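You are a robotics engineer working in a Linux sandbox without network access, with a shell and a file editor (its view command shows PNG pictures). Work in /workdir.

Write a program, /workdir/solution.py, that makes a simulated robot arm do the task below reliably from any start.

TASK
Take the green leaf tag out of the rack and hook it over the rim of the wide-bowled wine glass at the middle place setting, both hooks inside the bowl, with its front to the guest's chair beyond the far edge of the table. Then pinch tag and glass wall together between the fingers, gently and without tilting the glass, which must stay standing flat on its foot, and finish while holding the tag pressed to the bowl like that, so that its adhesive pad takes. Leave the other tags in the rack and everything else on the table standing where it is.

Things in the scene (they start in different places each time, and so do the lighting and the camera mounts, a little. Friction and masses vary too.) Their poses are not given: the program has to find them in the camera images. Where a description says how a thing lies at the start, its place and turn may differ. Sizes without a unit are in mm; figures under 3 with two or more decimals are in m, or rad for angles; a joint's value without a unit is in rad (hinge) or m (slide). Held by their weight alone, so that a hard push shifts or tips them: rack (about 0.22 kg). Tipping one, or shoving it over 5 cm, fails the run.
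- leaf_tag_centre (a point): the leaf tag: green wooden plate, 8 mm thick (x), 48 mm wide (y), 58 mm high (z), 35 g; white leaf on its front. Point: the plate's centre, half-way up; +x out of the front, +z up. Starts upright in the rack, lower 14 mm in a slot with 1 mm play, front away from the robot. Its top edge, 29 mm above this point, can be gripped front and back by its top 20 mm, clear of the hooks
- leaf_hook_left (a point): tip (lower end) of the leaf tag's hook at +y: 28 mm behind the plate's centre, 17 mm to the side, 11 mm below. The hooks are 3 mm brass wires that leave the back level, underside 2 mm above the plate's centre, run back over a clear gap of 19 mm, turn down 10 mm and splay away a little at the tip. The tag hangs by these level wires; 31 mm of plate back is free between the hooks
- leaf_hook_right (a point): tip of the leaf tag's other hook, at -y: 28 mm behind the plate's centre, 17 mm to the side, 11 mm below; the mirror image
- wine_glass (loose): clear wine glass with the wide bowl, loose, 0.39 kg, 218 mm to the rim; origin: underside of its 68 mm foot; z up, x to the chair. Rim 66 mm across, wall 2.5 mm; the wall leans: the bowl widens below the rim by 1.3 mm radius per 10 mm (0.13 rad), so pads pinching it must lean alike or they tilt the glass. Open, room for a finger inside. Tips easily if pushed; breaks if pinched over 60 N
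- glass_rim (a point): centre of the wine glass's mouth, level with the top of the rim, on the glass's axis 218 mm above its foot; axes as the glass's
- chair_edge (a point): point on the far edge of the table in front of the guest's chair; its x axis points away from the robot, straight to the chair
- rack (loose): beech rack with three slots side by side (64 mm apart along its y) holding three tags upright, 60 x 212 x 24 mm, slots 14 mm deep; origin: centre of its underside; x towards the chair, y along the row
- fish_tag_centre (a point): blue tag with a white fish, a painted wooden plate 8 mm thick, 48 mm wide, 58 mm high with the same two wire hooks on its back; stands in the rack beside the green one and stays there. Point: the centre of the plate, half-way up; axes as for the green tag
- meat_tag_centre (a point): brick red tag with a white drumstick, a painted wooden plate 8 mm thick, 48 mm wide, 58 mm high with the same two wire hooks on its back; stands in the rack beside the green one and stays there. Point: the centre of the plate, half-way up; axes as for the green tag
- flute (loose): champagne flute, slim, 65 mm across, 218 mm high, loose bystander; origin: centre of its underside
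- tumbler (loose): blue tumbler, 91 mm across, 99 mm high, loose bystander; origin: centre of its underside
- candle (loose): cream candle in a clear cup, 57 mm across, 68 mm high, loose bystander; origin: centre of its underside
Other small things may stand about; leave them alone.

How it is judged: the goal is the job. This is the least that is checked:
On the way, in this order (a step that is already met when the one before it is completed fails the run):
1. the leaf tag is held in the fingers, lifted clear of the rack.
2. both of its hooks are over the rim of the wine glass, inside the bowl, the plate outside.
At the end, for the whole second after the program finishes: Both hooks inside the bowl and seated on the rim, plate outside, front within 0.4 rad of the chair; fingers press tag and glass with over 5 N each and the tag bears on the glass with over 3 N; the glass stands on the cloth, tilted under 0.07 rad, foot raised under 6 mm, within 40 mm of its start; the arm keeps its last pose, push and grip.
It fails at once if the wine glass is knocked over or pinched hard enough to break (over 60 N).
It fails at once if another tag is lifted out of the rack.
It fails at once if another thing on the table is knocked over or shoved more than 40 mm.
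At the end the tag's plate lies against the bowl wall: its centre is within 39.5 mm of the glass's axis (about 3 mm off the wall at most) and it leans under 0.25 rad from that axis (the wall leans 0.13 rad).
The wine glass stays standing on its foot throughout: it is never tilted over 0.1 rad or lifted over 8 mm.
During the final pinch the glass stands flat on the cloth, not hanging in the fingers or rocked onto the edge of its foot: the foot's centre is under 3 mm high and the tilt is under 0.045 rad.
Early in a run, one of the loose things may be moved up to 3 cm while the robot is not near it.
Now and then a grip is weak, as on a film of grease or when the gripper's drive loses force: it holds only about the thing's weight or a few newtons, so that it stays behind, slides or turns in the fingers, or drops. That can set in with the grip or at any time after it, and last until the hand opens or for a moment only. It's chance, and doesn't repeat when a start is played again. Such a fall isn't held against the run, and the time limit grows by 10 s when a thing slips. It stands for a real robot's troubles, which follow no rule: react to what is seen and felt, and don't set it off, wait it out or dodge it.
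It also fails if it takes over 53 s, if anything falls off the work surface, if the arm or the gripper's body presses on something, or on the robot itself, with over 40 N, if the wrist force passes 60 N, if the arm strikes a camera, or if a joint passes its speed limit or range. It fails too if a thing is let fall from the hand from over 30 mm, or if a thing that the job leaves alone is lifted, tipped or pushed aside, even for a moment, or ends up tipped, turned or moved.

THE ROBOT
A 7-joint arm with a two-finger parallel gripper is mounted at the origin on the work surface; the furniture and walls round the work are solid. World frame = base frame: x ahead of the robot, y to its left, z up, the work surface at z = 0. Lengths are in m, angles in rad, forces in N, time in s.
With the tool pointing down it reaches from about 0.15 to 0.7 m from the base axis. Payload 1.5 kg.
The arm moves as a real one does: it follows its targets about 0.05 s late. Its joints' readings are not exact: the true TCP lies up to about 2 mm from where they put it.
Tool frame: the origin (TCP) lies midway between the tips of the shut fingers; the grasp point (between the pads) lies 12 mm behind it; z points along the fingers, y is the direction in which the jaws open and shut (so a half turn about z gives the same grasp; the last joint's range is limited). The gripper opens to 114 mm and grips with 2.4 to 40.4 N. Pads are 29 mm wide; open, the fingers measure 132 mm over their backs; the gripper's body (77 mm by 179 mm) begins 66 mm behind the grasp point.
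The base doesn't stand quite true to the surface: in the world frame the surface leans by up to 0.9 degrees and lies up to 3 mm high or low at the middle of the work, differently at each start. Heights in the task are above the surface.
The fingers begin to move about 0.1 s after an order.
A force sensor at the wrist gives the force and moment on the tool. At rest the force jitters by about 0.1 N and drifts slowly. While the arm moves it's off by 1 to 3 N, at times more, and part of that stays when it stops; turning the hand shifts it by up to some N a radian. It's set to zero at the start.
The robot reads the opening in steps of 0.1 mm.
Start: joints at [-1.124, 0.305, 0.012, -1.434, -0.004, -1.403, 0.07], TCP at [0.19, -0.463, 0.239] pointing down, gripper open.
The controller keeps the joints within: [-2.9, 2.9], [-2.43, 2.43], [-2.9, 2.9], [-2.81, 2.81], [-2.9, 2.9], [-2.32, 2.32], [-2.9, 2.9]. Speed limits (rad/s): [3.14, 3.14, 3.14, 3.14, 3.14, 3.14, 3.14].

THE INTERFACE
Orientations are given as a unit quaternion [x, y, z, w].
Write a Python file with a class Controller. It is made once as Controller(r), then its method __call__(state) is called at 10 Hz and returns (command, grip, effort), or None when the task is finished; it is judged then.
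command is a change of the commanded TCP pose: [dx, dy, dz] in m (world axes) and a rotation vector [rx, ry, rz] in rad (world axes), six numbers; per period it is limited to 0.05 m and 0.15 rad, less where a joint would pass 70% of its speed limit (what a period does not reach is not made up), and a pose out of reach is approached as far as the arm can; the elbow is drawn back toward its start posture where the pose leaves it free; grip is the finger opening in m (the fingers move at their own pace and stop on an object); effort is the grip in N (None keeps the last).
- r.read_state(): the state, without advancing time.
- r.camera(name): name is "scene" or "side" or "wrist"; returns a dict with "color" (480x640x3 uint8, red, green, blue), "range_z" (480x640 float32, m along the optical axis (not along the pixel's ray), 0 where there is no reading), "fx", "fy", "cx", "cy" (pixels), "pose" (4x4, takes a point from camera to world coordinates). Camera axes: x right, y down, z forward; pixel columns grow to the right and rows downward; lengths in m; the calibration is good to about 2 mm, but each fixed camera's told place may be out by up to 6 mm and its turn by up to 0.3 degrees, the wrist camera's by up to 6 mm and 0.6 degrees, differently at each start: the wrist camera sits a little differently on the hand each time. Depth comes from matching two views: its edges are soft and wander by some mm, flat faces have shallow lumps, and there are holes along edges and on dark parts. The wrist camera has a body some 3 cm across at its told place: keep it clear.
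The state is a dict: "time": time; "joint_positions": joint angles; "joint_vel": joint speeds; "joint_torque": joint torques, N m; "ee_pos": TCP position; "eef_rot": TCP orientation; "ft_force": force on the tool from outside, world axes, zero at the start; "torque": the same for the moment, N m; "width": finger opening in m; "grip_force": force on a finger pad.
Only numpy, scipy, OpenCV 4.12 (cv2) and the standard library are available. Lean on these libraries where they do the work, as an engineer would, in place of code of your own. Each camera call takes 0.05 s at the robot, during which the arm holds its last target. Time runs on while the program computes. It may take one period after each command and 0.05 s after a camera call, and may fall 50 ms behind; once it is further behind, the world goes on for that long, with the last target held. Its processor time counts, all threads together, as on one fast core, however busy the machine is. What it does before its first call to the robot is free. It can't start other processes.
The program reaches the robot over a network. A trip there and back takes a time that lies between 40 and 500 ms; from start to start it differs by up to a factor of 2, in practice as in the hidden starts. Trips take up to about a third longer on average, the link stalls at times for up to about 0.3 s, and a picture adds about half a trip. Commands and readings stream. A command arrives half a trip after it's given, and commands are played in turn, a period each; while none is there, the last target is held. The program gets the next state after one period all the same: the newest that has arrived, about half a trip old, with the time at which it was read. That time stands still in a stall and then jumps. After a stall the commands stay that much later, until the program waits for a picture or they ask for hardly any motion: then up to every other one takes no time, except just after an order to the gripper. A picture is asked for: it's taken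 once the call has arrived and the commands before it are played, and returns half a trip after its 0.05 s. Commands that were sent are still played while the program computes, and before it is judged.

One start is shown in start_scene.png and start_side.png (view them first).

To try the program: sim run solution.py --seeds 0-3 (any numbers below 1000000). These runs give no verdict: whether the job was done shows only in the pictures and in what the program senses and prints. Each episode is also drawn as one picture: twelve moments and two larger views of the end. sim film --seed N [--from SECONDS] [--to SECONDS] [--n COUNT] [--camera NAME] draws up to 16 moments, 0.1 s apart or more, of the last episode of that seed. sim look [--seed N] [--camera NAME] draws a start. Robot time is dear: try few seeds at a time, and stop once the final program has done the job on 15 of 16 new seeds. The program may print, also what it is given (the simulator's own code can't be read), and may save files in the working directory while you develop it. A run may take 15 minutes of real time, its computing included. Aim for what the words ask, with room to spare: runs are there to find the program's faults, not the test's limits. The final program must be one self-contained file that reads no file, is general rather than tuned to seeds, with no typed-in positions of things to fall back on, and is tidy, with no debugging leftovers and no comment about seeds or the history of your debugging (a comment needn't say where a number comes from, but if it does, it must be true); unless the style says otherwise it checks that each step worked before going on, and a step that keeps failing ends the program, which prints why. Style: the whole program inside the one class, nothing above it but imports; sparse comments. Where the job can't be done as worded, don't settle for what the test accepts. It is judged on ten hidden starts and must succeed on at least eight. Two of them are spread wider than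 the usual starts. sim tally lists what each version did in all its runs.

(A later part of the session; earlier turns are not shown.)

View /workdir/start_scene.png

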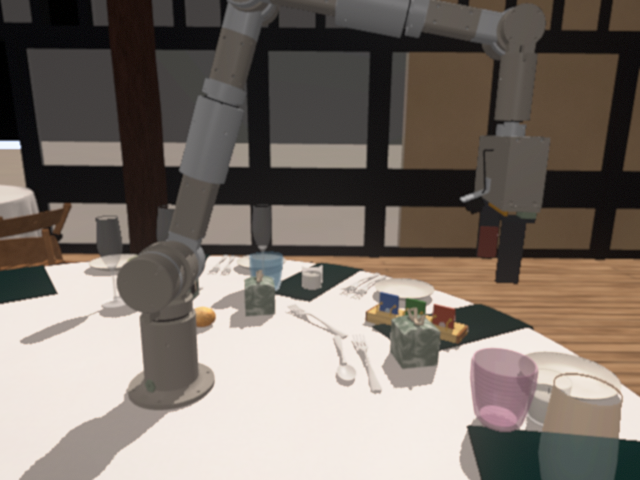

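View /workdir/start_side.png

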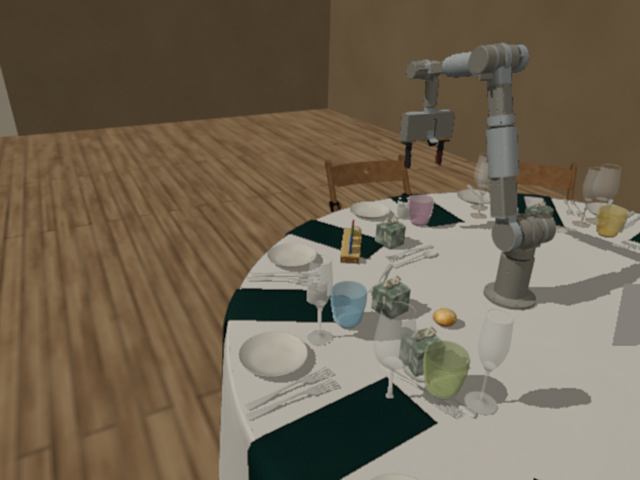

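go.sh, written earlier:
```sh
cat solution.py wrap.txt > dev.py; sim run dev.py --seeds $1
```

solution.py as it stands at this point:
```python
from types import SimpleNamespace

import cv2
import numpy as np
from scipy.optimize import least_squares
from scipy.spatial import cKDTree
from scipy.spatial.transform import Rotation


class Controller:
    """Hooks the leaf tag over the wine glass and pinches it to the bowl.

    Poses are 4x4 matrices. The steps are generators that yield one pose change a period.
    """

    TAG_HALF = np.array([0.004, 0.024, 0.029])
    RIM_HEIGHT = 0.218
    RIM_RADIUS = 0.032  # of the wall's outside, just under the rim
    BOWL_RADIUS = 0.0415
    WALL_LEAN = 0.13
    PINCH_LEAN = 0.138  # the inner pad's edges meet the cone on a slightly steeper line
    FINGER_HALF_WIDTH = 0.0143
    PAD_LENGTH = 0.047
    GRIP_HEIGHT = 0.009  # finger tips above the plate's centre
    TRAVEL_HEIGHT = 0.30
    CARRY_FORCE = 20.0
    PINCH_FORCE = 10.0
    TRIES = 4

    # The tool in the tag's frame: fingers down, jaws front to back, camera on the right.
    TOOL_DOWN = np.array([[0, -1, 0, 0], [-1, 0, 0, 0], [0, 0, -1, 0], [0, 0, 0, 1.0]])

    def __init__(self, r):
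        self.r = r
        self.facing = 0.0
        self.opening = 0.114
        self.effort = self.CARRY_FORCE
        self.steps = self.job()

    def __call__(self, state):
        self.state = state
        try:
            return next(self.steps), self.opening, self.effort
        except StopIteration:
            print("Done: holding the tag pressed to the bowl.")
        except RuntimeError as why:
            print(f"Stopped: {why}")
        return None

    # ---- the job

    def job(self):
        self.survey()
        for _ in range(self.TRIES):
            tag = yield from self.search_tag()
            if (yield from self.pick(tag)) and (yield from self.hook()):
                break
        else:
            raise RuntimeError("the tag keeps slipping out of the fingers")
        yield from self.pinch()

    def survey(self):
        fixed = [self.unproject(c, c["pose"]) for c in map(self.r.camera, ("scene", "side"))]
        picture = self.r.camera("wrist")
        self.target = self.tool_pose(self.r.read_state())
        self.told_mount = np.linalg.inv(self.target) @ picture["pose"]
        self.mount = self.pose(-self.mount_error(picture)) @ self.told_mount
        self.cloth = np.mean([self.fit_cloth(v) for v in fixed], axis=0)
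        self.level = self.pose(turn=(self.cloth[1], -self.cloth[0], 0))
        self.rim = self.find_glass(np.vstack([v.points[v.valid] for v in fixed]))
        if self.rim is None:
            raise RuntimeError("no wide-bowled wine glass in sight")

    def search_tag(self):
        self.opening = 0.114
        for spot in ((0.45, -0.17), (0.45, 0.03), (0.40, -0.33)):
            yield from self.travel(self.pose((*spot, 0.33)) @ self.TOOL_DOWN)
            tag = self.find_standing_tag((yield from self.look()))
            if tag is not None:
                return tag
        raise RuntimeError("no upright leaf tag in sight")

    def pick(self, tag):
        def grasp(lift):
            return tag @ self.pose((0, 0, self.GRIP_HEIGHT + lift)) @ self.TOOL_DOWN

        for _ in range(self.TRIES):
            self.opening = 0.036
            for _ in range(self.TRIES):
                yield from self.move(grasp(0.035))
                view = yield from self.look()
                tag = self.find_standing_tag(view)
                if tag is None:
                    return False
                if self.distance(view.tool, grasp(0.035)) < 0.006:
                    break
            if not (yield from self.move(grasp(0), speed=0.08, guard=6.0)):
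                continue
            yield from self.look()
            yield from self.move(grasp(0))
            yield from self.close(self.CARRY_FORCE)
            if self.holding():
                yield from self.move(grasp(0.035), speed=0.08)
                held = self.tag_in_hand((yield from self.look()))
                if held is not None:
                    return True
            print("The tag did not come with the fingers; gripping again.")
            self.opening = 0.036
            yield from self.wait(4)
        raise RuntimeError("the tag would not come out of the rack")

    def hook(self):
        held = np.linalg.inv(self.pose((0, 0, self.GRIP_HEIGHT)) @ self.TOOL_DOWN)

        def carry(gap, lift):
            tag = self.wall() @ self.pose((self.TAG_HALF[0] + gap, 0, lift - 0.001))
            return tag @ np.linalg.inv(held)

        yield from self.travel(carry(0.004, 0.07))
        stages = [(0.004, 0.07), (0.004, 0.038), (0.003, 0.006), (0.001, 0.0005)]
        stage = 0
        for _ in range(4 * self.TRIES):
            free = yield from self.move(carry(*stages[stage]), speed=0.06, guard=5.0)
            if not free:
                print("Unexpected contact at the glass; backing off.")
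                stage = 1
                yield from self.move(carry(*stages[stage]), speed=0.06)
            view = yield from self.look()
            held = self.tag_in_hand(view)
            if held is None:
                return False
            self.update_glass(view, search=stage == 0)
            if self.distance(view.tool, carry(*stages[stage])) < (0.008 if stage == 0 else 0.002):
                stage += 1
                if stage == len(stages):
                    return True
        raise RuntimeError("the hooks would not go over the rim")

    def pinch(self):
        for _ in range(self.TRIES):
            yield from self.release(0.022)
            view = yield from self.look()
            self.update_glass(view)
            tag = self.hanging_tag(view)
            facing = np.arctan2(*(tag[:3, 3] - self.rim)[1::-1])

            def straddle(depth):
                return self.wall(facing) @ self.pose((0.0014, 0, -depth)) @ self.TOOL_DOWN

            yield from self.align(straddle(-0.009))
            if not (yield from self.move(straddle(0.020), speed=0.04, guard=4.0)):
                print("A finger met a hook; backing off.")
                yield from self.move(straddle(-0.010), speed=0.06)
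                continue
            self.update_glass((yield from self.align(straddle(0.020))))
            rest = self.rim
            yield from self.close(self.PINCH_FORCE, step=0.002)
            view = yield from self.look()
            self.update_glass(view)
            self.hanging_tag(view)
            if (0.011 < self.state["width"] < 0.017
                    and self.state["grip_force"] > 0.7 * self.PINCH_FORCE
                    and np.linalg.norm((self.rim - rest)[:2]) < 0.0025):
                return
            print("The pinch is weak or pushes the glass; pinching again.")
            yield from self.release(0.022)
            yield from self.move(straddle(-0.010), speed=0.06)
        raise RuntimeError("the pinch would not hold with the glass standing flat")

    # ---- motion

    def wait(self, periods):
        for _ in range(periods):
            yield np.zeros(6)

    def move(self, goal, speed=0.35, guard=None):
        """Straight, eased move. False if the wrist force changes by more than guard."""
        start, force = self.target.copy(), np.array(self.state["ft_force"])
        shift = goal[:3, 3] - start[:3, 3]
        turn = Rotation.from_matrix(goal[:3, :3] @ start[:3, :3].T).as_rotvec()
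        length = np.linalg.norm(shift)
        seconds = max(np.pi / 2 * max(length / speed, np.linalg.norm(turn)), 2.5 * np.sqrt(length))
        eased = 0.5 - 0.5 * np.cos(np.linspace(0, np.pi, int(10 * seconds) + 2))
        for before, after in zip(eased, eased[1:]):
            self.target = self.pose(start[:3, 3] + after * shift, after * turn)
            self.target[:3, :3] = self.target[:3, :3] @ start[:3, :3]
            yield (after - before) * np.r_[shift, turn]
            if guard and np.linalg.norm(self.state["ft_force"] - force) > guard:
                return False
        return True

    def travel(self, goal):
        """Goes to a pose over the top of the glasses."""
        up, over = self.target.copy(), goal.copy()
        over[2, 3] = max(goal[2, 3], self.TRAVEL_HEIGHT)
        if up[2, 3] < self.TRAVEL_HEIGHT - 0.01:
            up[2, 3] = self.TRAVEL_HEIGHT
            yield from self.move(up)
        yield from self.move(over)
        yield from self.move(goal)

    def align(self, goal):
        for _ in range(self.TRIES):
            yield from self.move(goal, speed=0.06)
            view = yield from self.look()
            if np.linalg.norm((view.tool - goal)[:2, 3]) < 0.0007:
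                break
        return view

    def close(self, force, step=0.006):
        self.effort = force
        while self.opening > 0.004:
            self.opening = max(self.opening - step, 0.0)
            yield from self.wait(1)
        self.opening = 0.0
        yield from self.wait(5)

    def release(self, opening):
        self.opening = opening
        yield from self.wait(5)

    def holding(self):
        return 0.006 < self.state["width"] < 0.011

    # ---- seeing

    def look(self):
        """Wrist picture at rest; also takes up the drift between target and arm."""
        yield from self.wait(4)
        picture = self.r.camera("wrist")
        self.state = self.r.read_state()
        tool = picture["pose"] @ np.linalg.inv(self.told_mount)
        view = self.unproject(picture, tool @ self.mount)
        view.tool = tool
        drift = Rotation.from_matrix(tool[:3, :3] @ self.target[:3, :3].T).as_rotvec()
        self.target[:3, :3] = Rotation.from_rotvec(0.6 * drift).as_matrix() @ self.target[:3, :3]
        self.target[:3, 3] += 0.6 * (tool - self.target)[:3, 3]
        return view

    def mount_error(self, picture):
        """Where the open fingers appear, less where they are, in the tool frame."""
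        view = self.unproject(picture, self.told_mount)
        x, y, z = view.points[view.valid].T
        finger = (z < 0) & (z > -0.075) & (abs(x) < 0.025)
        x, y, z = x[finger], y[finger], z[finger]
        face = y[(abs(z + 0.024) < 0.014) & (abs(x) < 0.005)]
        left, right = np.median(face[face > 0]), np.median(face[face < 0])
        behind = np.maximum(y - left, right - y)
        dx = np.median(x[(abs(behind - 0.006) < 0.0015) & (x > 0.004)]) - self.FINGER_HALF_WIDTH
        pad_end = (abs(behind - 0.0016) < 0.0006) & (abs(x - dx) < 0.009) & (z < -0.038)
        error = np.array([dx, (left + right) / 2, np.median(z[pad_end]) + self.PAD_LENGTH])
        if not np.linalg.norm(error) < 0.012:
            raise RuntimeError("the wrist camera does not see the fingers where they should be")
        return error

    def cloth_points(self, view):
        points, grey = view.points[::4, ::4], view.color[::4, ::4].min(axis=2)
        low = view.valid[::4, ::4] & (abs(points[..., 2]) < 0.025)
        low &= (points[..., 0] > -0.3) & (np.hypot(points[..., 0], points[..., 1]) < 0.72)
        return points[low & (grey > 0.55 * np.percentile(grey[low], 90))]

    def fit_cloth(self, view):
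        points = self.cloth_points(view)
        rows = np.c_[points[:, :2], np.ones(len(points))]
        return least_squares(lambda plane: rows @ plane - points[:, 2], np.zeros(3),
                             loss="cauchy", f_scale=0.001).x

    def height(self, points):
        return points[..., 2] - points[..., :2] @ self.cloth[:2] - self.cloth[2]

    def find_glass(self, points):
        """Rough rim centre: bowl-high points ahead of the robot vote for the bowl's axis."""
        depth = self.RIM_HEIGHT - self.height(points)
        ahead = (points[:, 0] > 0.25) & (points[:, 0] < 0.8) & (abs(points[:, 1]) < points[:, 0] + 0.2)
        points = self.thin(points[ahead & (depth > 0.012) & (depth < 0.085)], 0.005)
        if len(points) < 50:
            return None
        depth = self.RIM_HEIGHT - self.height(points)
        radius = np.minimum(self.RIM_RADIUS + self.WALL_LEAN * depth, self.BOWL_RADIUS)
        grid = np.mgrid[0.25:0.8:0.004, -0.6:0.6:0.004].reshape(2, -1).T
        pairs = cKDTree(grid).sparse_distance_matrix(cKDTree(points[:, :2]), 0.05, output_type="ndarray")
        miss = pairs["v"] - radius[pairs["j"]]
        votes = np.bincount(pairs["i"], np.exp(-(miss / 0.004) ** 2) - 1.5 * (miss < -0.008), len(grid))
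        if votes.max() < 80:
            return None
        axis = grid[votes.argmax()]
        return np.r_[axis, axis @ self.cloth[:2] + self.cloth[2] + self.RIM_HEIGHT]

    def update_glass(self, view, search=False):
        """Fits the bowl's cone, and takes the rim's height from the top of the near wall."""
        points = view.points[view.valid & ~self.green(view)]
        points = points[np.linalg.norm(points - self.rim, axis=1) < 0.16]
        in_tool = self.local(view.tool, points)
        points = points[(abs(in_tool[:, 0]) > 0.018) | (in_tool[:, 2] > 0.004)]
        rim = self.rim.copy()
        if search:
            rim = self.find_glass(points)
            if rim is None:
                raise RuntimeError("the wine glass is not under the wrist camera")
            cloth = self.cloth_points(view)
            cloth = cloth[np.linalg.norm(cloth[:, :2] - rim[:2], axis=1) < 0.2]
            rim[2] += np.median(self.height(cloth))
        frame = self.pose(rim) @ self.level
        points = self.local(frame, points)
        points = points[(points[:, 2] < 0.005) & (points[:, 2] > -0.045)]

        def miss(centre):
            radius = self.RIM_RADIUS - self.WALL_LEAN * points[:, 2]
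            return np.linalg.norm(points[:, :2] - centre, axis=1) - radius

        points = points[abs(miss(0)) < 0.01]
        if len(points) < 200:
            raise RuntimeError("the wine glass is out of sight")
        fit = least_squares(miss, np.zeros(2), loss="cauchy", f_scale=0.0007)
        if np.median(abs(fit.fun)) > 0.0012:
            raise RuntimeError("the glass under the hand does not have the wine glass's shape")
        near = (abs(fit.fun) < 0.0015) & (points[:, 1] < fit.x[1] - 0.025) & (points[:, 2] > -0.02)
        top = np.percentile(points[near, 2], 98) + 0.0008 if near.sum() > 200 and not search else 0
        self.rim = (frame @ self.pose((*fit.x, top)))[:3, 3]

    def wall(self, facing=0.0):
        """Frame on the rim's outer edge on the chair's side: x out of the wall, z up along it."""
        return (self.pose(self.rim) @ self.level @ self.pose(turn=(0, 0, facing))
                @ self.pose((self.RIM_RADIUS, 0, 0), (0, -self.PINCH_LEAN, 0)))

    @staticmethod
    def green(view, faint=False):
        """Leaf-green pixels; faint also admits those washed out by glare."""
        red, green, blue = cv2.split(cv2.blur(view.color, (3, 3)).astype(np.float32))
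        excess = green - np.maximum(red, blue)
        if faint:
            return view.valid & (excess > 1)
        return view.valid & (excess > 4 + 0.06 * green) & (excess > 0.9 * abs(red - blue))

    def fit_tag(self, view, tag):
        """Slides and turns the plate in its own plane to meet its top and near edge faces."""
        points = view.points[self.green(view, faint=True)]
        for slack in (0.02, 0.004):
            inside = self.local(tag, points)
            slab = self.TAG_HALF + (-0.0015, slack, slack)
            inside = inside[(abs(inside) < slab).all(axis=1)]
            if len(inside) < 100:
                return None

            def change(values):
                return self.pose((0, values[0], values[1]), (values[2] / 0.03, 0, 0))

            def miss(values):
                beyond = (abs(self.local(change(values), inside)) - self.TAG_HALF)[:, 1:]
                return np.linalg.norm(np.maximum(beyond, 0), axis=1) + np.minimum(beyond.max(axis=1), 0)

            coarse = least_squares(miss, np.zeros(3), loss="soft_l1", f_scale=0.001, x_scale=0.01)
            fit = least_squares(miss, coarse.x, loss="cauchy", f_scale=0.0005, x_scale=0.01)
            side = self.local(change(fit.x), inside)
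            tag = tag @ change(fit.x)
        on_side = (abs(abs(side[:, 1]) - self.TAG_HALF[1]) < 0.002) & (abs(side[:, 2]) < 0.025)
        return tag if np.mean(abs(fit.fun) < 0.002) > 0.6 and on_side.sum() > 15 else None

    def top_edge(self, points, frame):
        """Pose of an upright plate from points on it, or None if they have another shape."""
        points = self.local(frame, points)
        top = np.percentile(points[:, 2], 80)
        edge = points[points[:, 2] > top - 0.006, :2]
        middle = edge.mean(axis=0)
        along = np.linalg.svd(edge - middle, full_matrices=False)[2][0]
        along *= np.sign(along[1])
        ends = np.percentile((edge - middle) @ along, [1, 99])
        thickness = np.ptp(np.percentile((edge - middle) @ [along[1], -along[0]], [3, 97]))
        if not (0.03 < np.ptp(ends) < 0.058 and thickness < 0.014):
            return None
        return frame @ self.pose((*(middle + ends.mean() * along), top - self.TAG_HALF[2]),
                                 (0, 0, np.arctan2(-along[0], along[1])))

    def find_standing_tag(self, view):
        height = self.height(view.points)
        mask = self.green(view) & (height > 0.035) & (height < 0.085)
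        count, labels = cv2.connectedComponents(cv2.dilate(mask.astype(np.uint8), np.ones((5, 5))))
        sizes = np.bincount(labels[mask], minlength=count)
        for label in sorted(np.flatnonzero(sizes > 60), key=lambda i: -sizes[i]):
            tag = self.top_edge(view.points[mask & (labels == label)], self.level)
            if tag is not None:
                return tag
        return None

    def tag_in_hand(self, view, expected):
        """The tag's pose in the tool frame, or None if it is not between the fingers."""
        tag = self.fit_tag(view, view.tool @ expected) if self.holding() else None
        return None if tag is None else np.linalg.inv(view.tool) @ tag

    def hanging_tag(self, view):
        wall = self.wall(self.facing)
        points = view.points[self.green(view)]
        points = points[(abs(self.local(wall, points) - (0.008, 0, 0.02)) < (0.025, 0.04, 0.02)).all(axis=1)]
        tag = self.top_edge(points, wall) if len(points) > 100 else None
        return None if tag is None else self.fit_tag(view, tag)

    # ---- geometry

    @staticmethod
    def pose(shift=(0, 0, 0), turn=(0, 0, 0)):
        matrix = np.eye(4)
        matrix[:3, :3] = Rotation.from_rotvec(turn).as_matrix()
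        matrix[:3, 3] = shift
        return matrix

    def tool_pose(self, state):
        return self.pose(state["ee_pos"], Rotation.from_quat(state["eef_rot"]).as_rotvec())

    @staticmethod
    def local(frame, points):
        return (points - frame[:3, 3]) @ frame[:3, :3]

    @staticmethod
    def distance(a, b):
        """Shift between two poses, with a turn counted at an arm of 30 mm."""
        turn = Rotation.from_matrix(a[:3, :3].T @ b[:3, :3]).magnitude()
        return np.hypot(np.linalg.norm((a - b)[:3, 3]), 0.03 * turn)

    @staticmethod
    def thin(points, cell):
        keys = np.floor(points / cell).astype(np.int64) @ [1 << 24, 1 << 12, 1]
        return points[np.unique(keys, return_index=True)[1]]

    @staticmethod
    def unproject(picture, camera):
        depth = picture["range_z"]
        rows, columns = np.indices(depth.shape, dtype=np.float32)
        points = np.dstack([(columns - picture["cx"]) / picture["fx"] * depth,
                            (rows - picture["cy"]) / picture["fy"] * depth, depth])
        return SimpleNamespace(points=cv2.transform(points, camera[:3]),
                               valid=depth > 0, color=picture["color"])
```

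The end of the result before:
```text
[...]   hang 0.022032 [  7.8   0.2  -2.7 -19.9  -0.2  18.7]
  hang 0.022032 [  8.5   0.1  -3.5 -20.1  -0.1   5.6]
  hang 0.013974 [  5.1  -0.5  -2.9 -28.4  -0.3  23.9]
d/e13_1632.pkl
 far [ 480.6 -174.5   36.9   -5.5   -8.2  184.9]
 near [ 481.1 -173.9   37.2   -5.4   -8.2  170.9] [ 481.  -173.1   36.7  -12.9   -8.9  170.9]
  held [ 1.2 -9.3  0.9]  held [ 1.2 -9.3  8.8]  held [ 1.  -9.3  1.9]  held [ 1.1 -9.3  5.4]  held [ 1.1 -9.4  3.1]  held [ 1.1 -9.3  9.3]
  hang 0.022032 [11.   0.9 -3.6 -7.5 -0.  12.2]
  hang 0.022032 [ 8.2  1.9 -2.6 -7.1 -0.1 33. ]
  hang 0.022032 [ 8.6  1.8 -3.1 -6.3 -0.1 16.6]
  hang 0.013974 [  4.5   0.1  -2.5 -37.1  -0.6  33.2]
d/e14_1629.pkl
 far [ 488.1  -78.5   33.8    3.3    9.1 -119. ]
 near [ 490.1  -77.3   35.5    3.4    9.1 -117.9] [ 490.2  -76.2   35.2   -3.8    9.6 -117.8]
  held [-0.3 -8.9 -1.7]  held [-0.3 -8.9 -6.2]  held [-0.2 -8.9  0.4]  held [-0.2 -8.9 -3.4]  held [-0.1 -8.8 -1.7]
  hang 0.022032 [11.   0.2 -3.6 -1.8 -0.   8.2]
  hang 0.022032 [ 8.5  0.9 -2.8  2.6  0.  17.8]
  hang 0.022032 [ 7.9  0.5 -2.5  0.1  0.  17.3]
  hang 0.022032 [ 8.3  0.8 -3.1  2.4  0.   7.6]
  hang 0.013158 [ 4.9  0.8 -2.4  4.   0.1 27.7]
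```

```bash
cd /workdir; python3 - <<'E'
s=open('solution.py').read()
a=s.index("    def job(self):"); b=s.index("    def survey(self):")
s=s[:a]+'''    def job(self):
        self.survey()
        tag = None
        for _ in range(self.TRIES):
            if tag is None:
                held = yield from self.pick((yield from self.search_tag()))
            else:
                held = yield from self.regrip(tag)
            tag = None
            if held is None or not (yield from self.hook(held)):
                print("The tag is not in the fingers; looking for it.")
                continue
            done, tag = yield from self.pinch()
            if done:
                return
        raise RuntimeError("the tag keeps slipping away")

'''+s[b:]
a=s.index("    def pick(self, tag):"); b=s.index("    # ---- motion")
s=s[:a]+'''    def grasp(self, tag, lift=0.0):
        return tag @ self.pose((0, 0, self.GRIP_HEIGHT + lift)) @ self.TOOL_DOWN

    def pick(self, tag):
        """Lifts the tag out of the rack. Returns its pose in the hand, or None."""
        for _ in range(self.TRIES):
            self.opening = 0.036
            for _ in range(self.TRIES):
                yield from self.move(self.grasp(tag, 0.035))
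                view = yield from self.look()
                tag = self.find_standing_tag(view)
                if tag is None:
                    return None
                fitted = self.fit_tag(view, tag)
                if fitted is not None:
                    tag[:3, 3] = fitted[:3, 3]
                if self.distance(view.tool, self.grasp(tag, 0.035)) < 0.006:
                    break
            if not (yield from self.move(self.grasp(tag), speed=0.08, guard=6.0)):
                print("A finger met something at the rack; backing off.")
                continue
            yield from self.align(self.grasp(tag), 0.001)
            yield from self.close(self.CARRY_FORCE)
            held = np.linalg.inv(self.grasp(np.eye(4)))
            yield from self.move(self.grasp(tag, 0.008), speed=0.05)
            seen = self.tag_in_hand((yield from self.look()), held)
            if seen is not None and self.distance(seen, held) < 0.0045:
                yield from self.move(self.grasp(tag, 0.035), speed=0.08)
                return self.tag_in_hand((yield from self.look()), seen)
            print("The tag did not come with the fingers; gripping again.")
            yield from self.move(self.grasp(tag, 0.002), speed=0.05, guard=6.0)
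            yield from self.release(0.036)
        raise RuntimeError("the tag would not come out of the rack")

    def regrip(self, tag):
        """Lifts a badly hung tag off the rim. Returns its pose in the hand, or None."""
        print("The tag hangs askew; taking it again.")
        yield from self.align(self.grasp(tag, 0.003), 0.001)
        yield from self.close(self.CARRY_FORCE, step=0.003)
        yield from self.move(self.grasp(tag, 0.045), speed=0.05, guard=5.0)
        return self.tag_in_hand((yield from self.look()), np.linalg.inv(self.grasp(np.eye(4))))

    def hook(self, held):
        """Lowers the hooks over the rim, allowing at each stop for how the tag sits in the hand."""
        def carry(gap, lift):
            tag = self.wall() @ self.pose((self.TAG_HALF[0] + gap, 0, lift - 0.0015))
            return tag @ np.linalg.inv(held)

        stops = [(0.004, 0.058), (0.004, 0.038), (0.003, 0.006), (0.001, 0.0005)]
        slack = [0.012, 0.0025, 0.002, 0.002]
        stop = 0
        yield from self.travel(carry(*stops[0]))
        for _ in range(4 * self.TRIES):
            if not (yield from self.move(carry(*stops[stop]), speed=0.06, guard=5.0)):
                print("Unexpected contact at the glass; backing off.")
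                stop = min(stop, 1)
                yield from self.move(carry(*stops[stop]), speed=0.06)
            view = yield from self.look()
            before, held = held, self.tag_in_hand(view, held)
            if held is None:
                return False
            if self.distance(before, held) > 0.0015:
                self.effort = self.FULL_FORCE
            self.update_glass(view, search=stop == 0)
            stop += self.distance(view.tool, carry(*stops[stop])) < slack[stop]
            if stop == len(stops):
                return True
        raise RuntimeError("the hooks would not go over the rim")

    def straddle(self, depth):
        """Fingers either side of tag and wall, their tips this far below the rim."""
        return self.wall(self.facing) @ self.pose((0.0014, 0, -depth)) @ self.TOOL_DOWN

    def pinch(self):
        """Lets the tag hang, then pinches it to the wall. Returns success and the tag's pose."""
        self.facing = 0.0
        yield from self.release(0.022)
        for _ in range(self.TRIES):
            for _ in range(self.TRIES):
                yield from self.move(self.straddle(-0.008), speed=0.06)
                view = yield from self.look()
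                self.update_glass(view)
                tag = self.hanging_tag(view)
                if tag is None:
                    return False, None
                self.facing = np.arctan2(*self.local(self.pose(self.rim) @ self.level, tag[:3, 3])[1::-1])
                if abs(self.facing) > 0.2 or not self.seated(tag, 0.015):
                    return False, tag
                if abs(self.local(view.tool, tag[:3, 3])[0]) < 0.0005:
                    break
            if not (yield from self.move(self.straddle(0.020), speed=0.04, guard=3.0)):
                print("A finger met a hook; backing off.")
                continue
            self.update_glass((yield from self.align(self.straddle(0.020), 0.0007)))
            if (yield from self.press()):
                return True, tag
            print("The pinch is weak or pushes the glass; pinching again.")
            yield from self.release(0.022)
        raise RuntimeError("the pinch would not hold with the glass standing flat")

    def press(self):
        rest, unloaded = self.rim, (yield from self.mean_force())
        yield from self.close(self.PINCH_FORCE, step=0.002)
        for _ in range(self.TRIES):
            if ((yield from self.mean_force()) - unloaded)[2] > -0.5:
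                break
            # The fingers carry some of the glass's weight: give it back to the table.
            yield from self.move(self.pose((0, 0, -0.0004)) @ self.target)
        view = yield from self.look()
        self.update_glass(view)
        tag = self.hanging_tag(view)
        return (tag is not None and self.seated(tag, 0.003)
                and 0.011 < self.state["width"] < 0.016
                and self.state["grip_force"] > 0.7 * self.PINCH_FORCE
                and np.linalg.norm(self.rim - rest) < 0.0025)

    def seated(self, tag, gap):
        """Whether the tag hangs level, with its wires at the rim and within gap of the wall."""
        on_wall = np.linalg.inv(self.wall(self.facing)) @ tag
        return (abs(on_wall[0, 3] - self.TAG_HALF[0]) < gap and -0.007 < on_wall[2, 3] < 0.001
                and abs(on_wall[2, 1]) < 0.09)

'''+s[b:]
s=s.replace("def align(self, goal):","def align(self, goal, slack):").replace("[:2, 3]) < 0.0007:","[:2, 3]) < slack:")
s=s.replace('''    def holding(self):''','''    def mean_force(self):
        forces = []
        for _ in range(4):
            yield from self.wait(1)
            forces.append(self.state["ft_force"])
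        return np.mean(forces, axis=0)

    def holding(self):''')
s=s.replace("    CARRY_FORCE = 20.0\n","    CARRY_FORCE = 25.0\n    FULL_FORCE = 40.0\n").replace("TRAVEL_HEIGHT = 0.30","TRAVEL_HEIGHT = 0.285")
s=s.replace('''        self.opening = 0.0
        yield from self.wait(5)''','''        self.opening = 0.0
        yield from self.wait(3)''')
s=s.replace("points = view.points[view.valid & ~self.green(view)]","points = view.points[view.valid & ~self.green(view)]")
open('solution.py','w').write(s)
E
cat > t3.py <<'E'
import pickle,numpy as np
from scipy.optimize import least_squares
from scipy.spatial.transform import Rotation as R
Q,X=map(np.array,pickle.load(open('kin.pkl','rb')))
def fk(q,L):
    r=R.identity(len(q)); p=np.zeros((len(q),3))
    for i,(ax,sg) in enumerate(zip('zyzyzyz',(1,1,1,-1,1,-1,1))):
        r=r*R.from_euler(ax,sg*q[:,i])
        if i%2==0: p=p+r.apply([0,0,L[i//2]])
    return p
f=least_squares(lambda L:(fk(Q,L)-X).ravel(),[.2,.4,.4,.3]); print(f.x,np.abs(f.fun).max())
E
python3 t3.py; bash go.sh 9,15-21 > o.txt; grep -v "rim \[" o.txt | cut -c1-150
```

```text
[0.33940595 0.45519567 0.36045711 0.47571976] 0.03812512409712032
seed 9: ran (27.22 s, 0.18 s of it while the program computed)
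  peaks (forces smoothed over 0.04 s; joint_speed as a share of its limit): {'wrist_N': 2.07, 'joint_speed': 0.37}
  printed:
    3.6 #3 stand [ 439.8 -318.3   39.3   -1.4    9.6    2.5]
    5.6 #4 stand [ 440.5 -317.3   38.9   -1.4    9.6    4. ]
    8.8 #6 held [ 0.  -0.8 -8.5 -9.7  0.  -0. ] 0.007956 25.0
    10.0 #7 held [  0.   -0.9  -8.4 -12.1   0.    0. ] 0.007956 25.0
    14.6 #8 held [ 0.  -0.8 -8.5 -6.8  0.   0. ] 0.007956 25.0
    15.8 #9 held [  0.   -0.9  -8.5 -11.2   0.    0. ] 0.007956 25.0
    17.3 #10 held [  0.   -0.9  -8.5 -14.5   0.    0. ] 0.007956 25.0
    18.1 #11 held [ -0.   -0.9  -8.5 -12.6   0.    0. ] 0.007956 25.0
    19.4 #12 hang [  7.5  -0.1  -2.9 -31.5  -0.2  11.4] 0.022032
    20.0 #13 hang [  7.6  -0.1  -3.  -28.5  -0.1   6.2] 0.022032
    20.7 #14 hang [  8.5  -0.   -3.3 -35.5  -0.2  13.2] 0.022032
    21.4 #15 hang [  8.    0.1  -3.1 -41.6  -0.4  18.9] 0.022032
    25.7 #17 hang [  4.8  -0.7  -3.2 -55.5  -0.6  22.9] 0.013974
    Done: holding the tag pressed to the bowl.
    25.7 #17 end 0.013974 9.162506237182697 [-0.86 -1.12  0.93] [ 0.37  0.61  0.07 -1.1  -0.09 -1.32  2.  ]
    dips [(7.6, 0.0)]
    d/e17_1789.pkl
seed 15: ran (24.44 s, 0.17 s of it while the program computed)
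  peaks (forces smoothed over 0.04 s; joint_speed as a share of its limit): {'wrist_N': 1.94, 'joint_speed': 0.37}
  printed:
    3.5 #3 stand [ 455.4  -86.8   33.1   13.7   -0.4 -295.2]
    5.4 #4 stand [ 454.5  -89.1   33.    13.7   -0.5 -287.6]
    9.2 #7 held [-0.  -0.1 -9.3  4.4 -0.  -0. ] 0.007956 4.2
    10.4 #8 held [-0.  -0.1 -9.3  6.2  0.  -0. ] 0.007956 4.2
    13.8 #9 held [ -0.   -0.2 -11.4   9.1   0.   -0. ] 0.007956 4.2
    15.1 #10 held [ -0.   -0.  -11.4  14.    0.   -0. ] 0.007956 4.2
    16.5 #11 held [ -0.   -0.1 -11.4   9.7  -0.   -0. ] 0.007956 4.2
    17.3 #12 held [-0.  -0.1 -8.7 19.7 -0.  -0. ] 0.007956 4.2
    18.5 #13 hang [  8.3   0.5  -2.2  12.5  -0.1 -10.9] 0.022032
    22.9 #15 hang [ 4.4  0.2 -1.9  8.8  0.1 20.3] 0.013566
    Done: holding the tag pressed to the bowl.
    22.9 #15 end 0.013566 9.332499454158096 [-0.62 -0.62  0.59] [ 0.18  0.67  0.1  -1.   -0.08 -1.34  1.82]
    dips [(8.1, 0.0), (8.4, 4.6), (8.5, 4.2), (8.6, 4.2), (8.7, 4.2), (8.8, 4.2), (8.9, 4.2), (9.0, 4.2), (9.1, 4.2), (9.3, 4.2), (9.4, 4.2), (9.5, 4.
    d/e18_1790.pkl
seed 16: ran (24.33 s, 0.19 s of it while the program computed)
  peaks (forces smoothed over 0.04 s; joint_speed as a share of its limit): {'wrist_N': 1.4, 'joint_speed': 0.37}
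  printed:
    3.6 #3 stand [ 450.4 -211.6   38.2   -5.    -1.4 -221.5]
    5.5 #4 stand [ 451.8 -212.9   38.5   -5.    -1.5 -232. ]
    8.6 #6 held [ 0.  -0.7 -8.4  0.   0.   0. ] 0.007956 25.0
    9.8 #7 held [ 0.  -0.7 -8.4  6.9 -0.  -0. ] 0.007956 25.0
    13.6 #8 held [ 0.  -0.7 -8.4 -0.7  0.  -0. ] 0.007956 25.0
    14.9 #9 held [-0.  -0.7 -8.4  3.7  0.  -0. ] 0.007956 25.0
    16.4 #10 held [ 0.  -0.7 -8.4  5.5  0.  -0. ] 0.007956 25.0
    17.2 #11 held [ 0.  -0.8 -8.4  4.2  0.  -0. ] 0.007956 25.0
    18.4 #12 hang [ 8.4 -0.1 -2.7  7.6 -0.  -3.9] 0.022032
    22.8 #14 hang [ 5.  -0.4 -2.3  1.8 -0.  -6.4] 0.012852
    Done: holding the tag pressed to the bowl.
    22.8 #14 end 0.012852 9.523064574514706 [-0.93 -0.82  0.18] [ 0.41  0.38  0.   -1.46 -0.07 -1.18  2.01]
    dips [(7.5, 0.0)]
    d/e16_1791.pkl
seed 17: ran (25.58 s, 0.32 s of it while the program computed)
  peaks (forces smoothed over 0.04 s; joint_speed as a share of its limit): {'wrist_N': 1.42, 'joint_speed': 0.37}
  printed:
    3.6 #3 stand [ 478.4 -188.5   35.     9.6   -2.8  -89.4]
    5.4 #4 stand [ 481.1 -189.    35.3    9.6   -2.9  -71.7]
    9.1 #7 held [ 0.   0.2 -9.1 -2.  -0.   0. ] 0.007956 25.0
    10.3 #8 held [ 0.   0.1 -9.   1.1 -0.   0. ] 0.007956 25.0
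    14.1 #9 held [ 0.   0.  -9.1 -4.3  0.   0. ] 0.007956 25.0
    15.4 #10 held [ 0.   0.1 -9.1 -3.6  0.   0. ] 0.007956 25.0
    16.9 #11 held [ 0.  -0.  -9.1 -0.2  0.   0. ] 0.007956 25.0
    17.6 #12 held [ 0.   0.  -9.1  1.1  0.   0. ] 0.007956 25.0
    18.9 #13 hang [  8.3   0.7  -2.9 -16.1   0.   -3. ] 0.022032
    19.6 #14 hang [  8.1   1.   -2.7 -20.5  -0.2  14.2] 0.022032
    24.1 #16 hang [  4.8   0.9  -2.7 -22.7  -0.4  32.6] 0.013974
    Done: holding the tag pressed to the bowl.
    24.1 #16 end 0.013974 9.028132911561215 [-0.16 -0.39 -0.62] [ 0.42  0.46  0.03 -1.33 -0.07 -1.22  2.01]
    dips [(8.0, 0.0)]
    d/e15_1792.pkl
seed 18: ran (29.92 s, 0.18 s of it while the program computed)
  peaks (forces smoothed over 0.04 s; joint_speed as a share of its limit): {'wrist_N': 1.57, 'joint_speed': 0.37}
  printed:
    3.6 #3 stand [ 441.9  -85.2   36.     6.   -13.4 -144.4]
    5.4 #4 stand [ 441.4  -86.5   36.8    6.2  -13.3 -174.2]
    9.2 #7 held [  0.    0.  -16.8  -3.7  -0.    0. ] 0.007956 1.0
    The tag did not come with the fingers; gripping again.
    11.0 #8 stand [ 442.   -86.6   36.8    6.1  -13.3 -167.1]
    14.1 #10 held [-0.   0.1 -8.7 -2.  -0.  -0. ] 0.007956 25.0
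    15.3 #11 held [-0.   0.3 -8.7 -0.6 -0.  -0. ] 0.007956 25.0
    18.6 #12 held [ 0.   0.1 -8.8 -4.2 -0.  -0. ] 0.007956 25.0
    19.8 #13 held [-0.   0.2 -8.8 -1.3  0.  -0. ] 0.007956 25.0
    21.3 #14 held [-0.   0.2 -8.8 -7.   0.  -0. ] 0.007956 25.0
    22.0 #15 held [-0.   0.1 -8.8 -2.3  0.  -0. ] 0.007956 25.0
    23.3 #16 hang [  7.9  -0.8  -2.4  -9.4   0.1 -23.1] 0.022032
    23.9 #17 hang [  7.8  -1.3  -2.2 -17.8   0.1 -18.2] 0.022032
    28.4 #19 hang [  4.6  -3.   -2.6 -41.7   0.4 -22.2] 0.013974
    Done: holding the tag pressed to the bowl.
    28.4 #19 end 0.013974 9.267513992851946 [-0.4  -0.55  0.78] [ 0.28  0.42  0.02 -1.39 -0.05 -1.18  1.92]
    dips [(8.1, 0.0), (8.4, 3.3), (8.5, 1.0), (8.6, 1.0), (8.7, 1.0), (8.8, 1.0), (8.9, 1.0), (9.0, 1.0), (9.1, 1.0), (9.3, 1.0), (12.9, 0.0)]
    d/e21_1824.pkl
seed 19: ran (26.51 s, 0.19 s of it while the program computed)
  peaks (forces smoothed over 0.04 s; joint_speed as a share of its limit): {'wrist_N': 1.7, 'joint_speed': 0.37}
  printed:
    3.6 #3 stand [ 460.7  -75.3   34.2    7.2   -8.1 -238.6]
    5.6 #4 stand [ 459.4  -73.2   35.2    7.2   -8.1 -238.5]
    9.4 #7 held [ 0.   0.1 -9.4 -4.8  0.  -0. ] 0.007956 25.0
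    10.6 #8 held [ 0.   0.1 -9.3 -2.3  0.  -0. ] 0.007956 25.0
    13.8 #9 held [ 0.   0.1 -9.4  0.8 -0.  -0. ] 0.007956 25.0
    15.0 #10 held [ 0.   0.  -9.4 -2.   0.  -0. ] 0.007956 25.0
    16.5 #11 held [ 0.  -0.1 -9.4 -6.3  0.  -0. ] 0.007956 25.0
    17.3 #12 held [ 0.   0.  -9.3 -2.4  0.  -0. ] 0.007956 25.0
    18.6 #13 hang [  8.3  -0.8  -2.6 -11.8   0.   -5. ] 0.022032
    19.2 #14 hang [  8.2  -2.3  -2.8 -31.    0.4 -28.7] 0.022032
    19.9 #15 hang [  7.6  -3.2  -2.4 -30.4   0.7 -66. ] 0.022032
    20.6 #16 hang [  8.6  -3.4  -3.1 -38.7   1.2 -86.1] 0.022032
    24.9 #18 hang [  4.4  -3.8  -2.7 -51.8   1.6 -74.8] 0.013974
    Done: holding the tag pressed to the bowl.
    24.9 #18 end 0.013974 9.041150536905159 [-0.28 -0.32  0.13] [ 0.28  0.32 -0.02 -1.54 -0.04 -1.14  1.93]
    dips [(8.3, 0.0)]
    d/e20_1832.pkl
seed 20: ran (26.8 s, 0.18 s of it while the program computed)
  peaks (forces smoothed over 0.04 s; joint_speed as a share of its limit): {'wrist_N': 5.24, 'joint_speed': 0.37}
  printed:
    3.4 #3 stand [ 419.2 -285.8   37.3  -10.7  -13.2  -85.9]
    5.4 #4 stand [ 419.1 -288.    39.1  -10.7  -13.2  -85.2]
    9.0 #7 held [ 0.  -0.2 -8.8  2.2  0.   0. ] 0.007956 25.0
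    10.2 #8 held [ 0.  -0.2 -8.8  7.9  0.   0. ] 0.007956 25.0
    14.7 #9 held [ 0.  -0.2 -8.8  5.2  0.   0. ] 0.007956 25.0
    16.1 #10 held [ 0.  -0.1 -8.7 10.1 -0.   0. ] 0.007956 25.0
    17.5 #11 held [-0.  -0.3 -8.8  4.  -0.   0. ] 0.007956 25.0
    18.2 #12 held [-0.  -0.2 -8.8  7.9 -0.   0. ] 0.007956 25.0
    19.4 #13 hang [ 8.4 -0.1 -2.5 -9.5 -0.1 10.6] 0.022032
    25.3 #15 hang [  4.5  -1.3  -2.3 -35.1  -0.2  13. ] 0.014076
    Done: holding the tag pressed to the bowl.
    25.3 #15 end 0.014076 9.12394975940515 [ 0.16 -0.11  1.31] [ 0.61  0.41 -0.   -1.42 -0.1  -1.19  2.21]
    dips [(7.9, 0.0)]
    d/e19_1835.pkl
seed 21: ran (30.22 s, 0.15 s of it while the program computed)
  peaks (forces smoothed over 0.04 s; joint_speed as a share of its limit): {'wrist_N': 1.77, 'joint_speed': 0.37}
  printed:
    3.5 #3 stand [ 467.4   11.6   37.7   -6.2   13.  -149.5]
    5.5 #4 stand [ 469.4   10.9   39.3   -6.2   13.  -144.9]
    9.9 #8 held [  0.   -0.  -16.7  -8.4  -0.   -0. ] 0.007956 1.9
    The tag did not come with the fingers; gripping again.
    11.7 #9 stand [ 472.6   10.6   39.3   -6.2   13.  -142.8]
    14.8 #11 held [ 0.   0.4 -8.7 -6.5 -0.  -0. ] 0.007956 25.0
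    15.9 #12 held [ 0.   0.4 -8.7 -6.1 -0.   0. ] 0.007956 25.0
    18.9 #13 held [ 0.   0.3 -8.7 -4.7 -0.   0. ] 0.007956 25.0
    20.2 #14 held [ 0.   0.3 -8.7 -7.7  0.   0. ] 0.007956 25.0
    21.7 #15 held [ 0.   0.4 -8.6 -7.2  0.   0. ] 0.007956 25.0
    22.4 #16 held [ 0.   0.5 -8.7 -6.5  0.   0. ] 0.007956 25.0
    23.7 #17 hang [  8.2  -0.3  -2.7 -24.6  -0.1   7.9] 0.022032
    24.4 #18 hang [  8.3  -0.9  -2.8 -23.    0.   -3.7] 0.022032
    28.8 #20 hang [  4.8  -1.1  -2.9 -35.3   0.   -0.2] 0.013974
    Done: holding the tag pressed to the bowl.
    28.8 #20 end 0.013974 9.19231257533383 [ 0.14 -0.74  0.34] [ 0.56  0.23 -0.04 -1.66 -0.06 -1.15  2.13]
    dips [(8.8, 0.0), (9.1, 2.9), (9.2, 1.9), (9.2, 1.9), (9.3, 1.9), (9.4, 1.9), (9.6, 1.9), (9.7, 1.9), (9.8, 1.9), (10.0, 1.9), (13.6, 0.0)]
    d/e22_1849.pkl
seed 9 drawn, picture: /workdir/pics/film_23_9.png
seed 15 drawn, picture: /workdir/pics/film_23_15.png
seed 16 drawn, picture: /workdir/pics/film_23_16.png
seed 17 drawn, picture: /workdir/pics/film_23_17.png
seed 18 drawn, picture: /workdir/pics/film_23_18.png
seed 19 drawn, picture: /workdir/pics/film_23_19.png
seed 20 drawn, picture: /workdir/pics/film_23_20.png
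seed 21 drawn, picture: /workdir/pics/film_23_21.png
8 run
```

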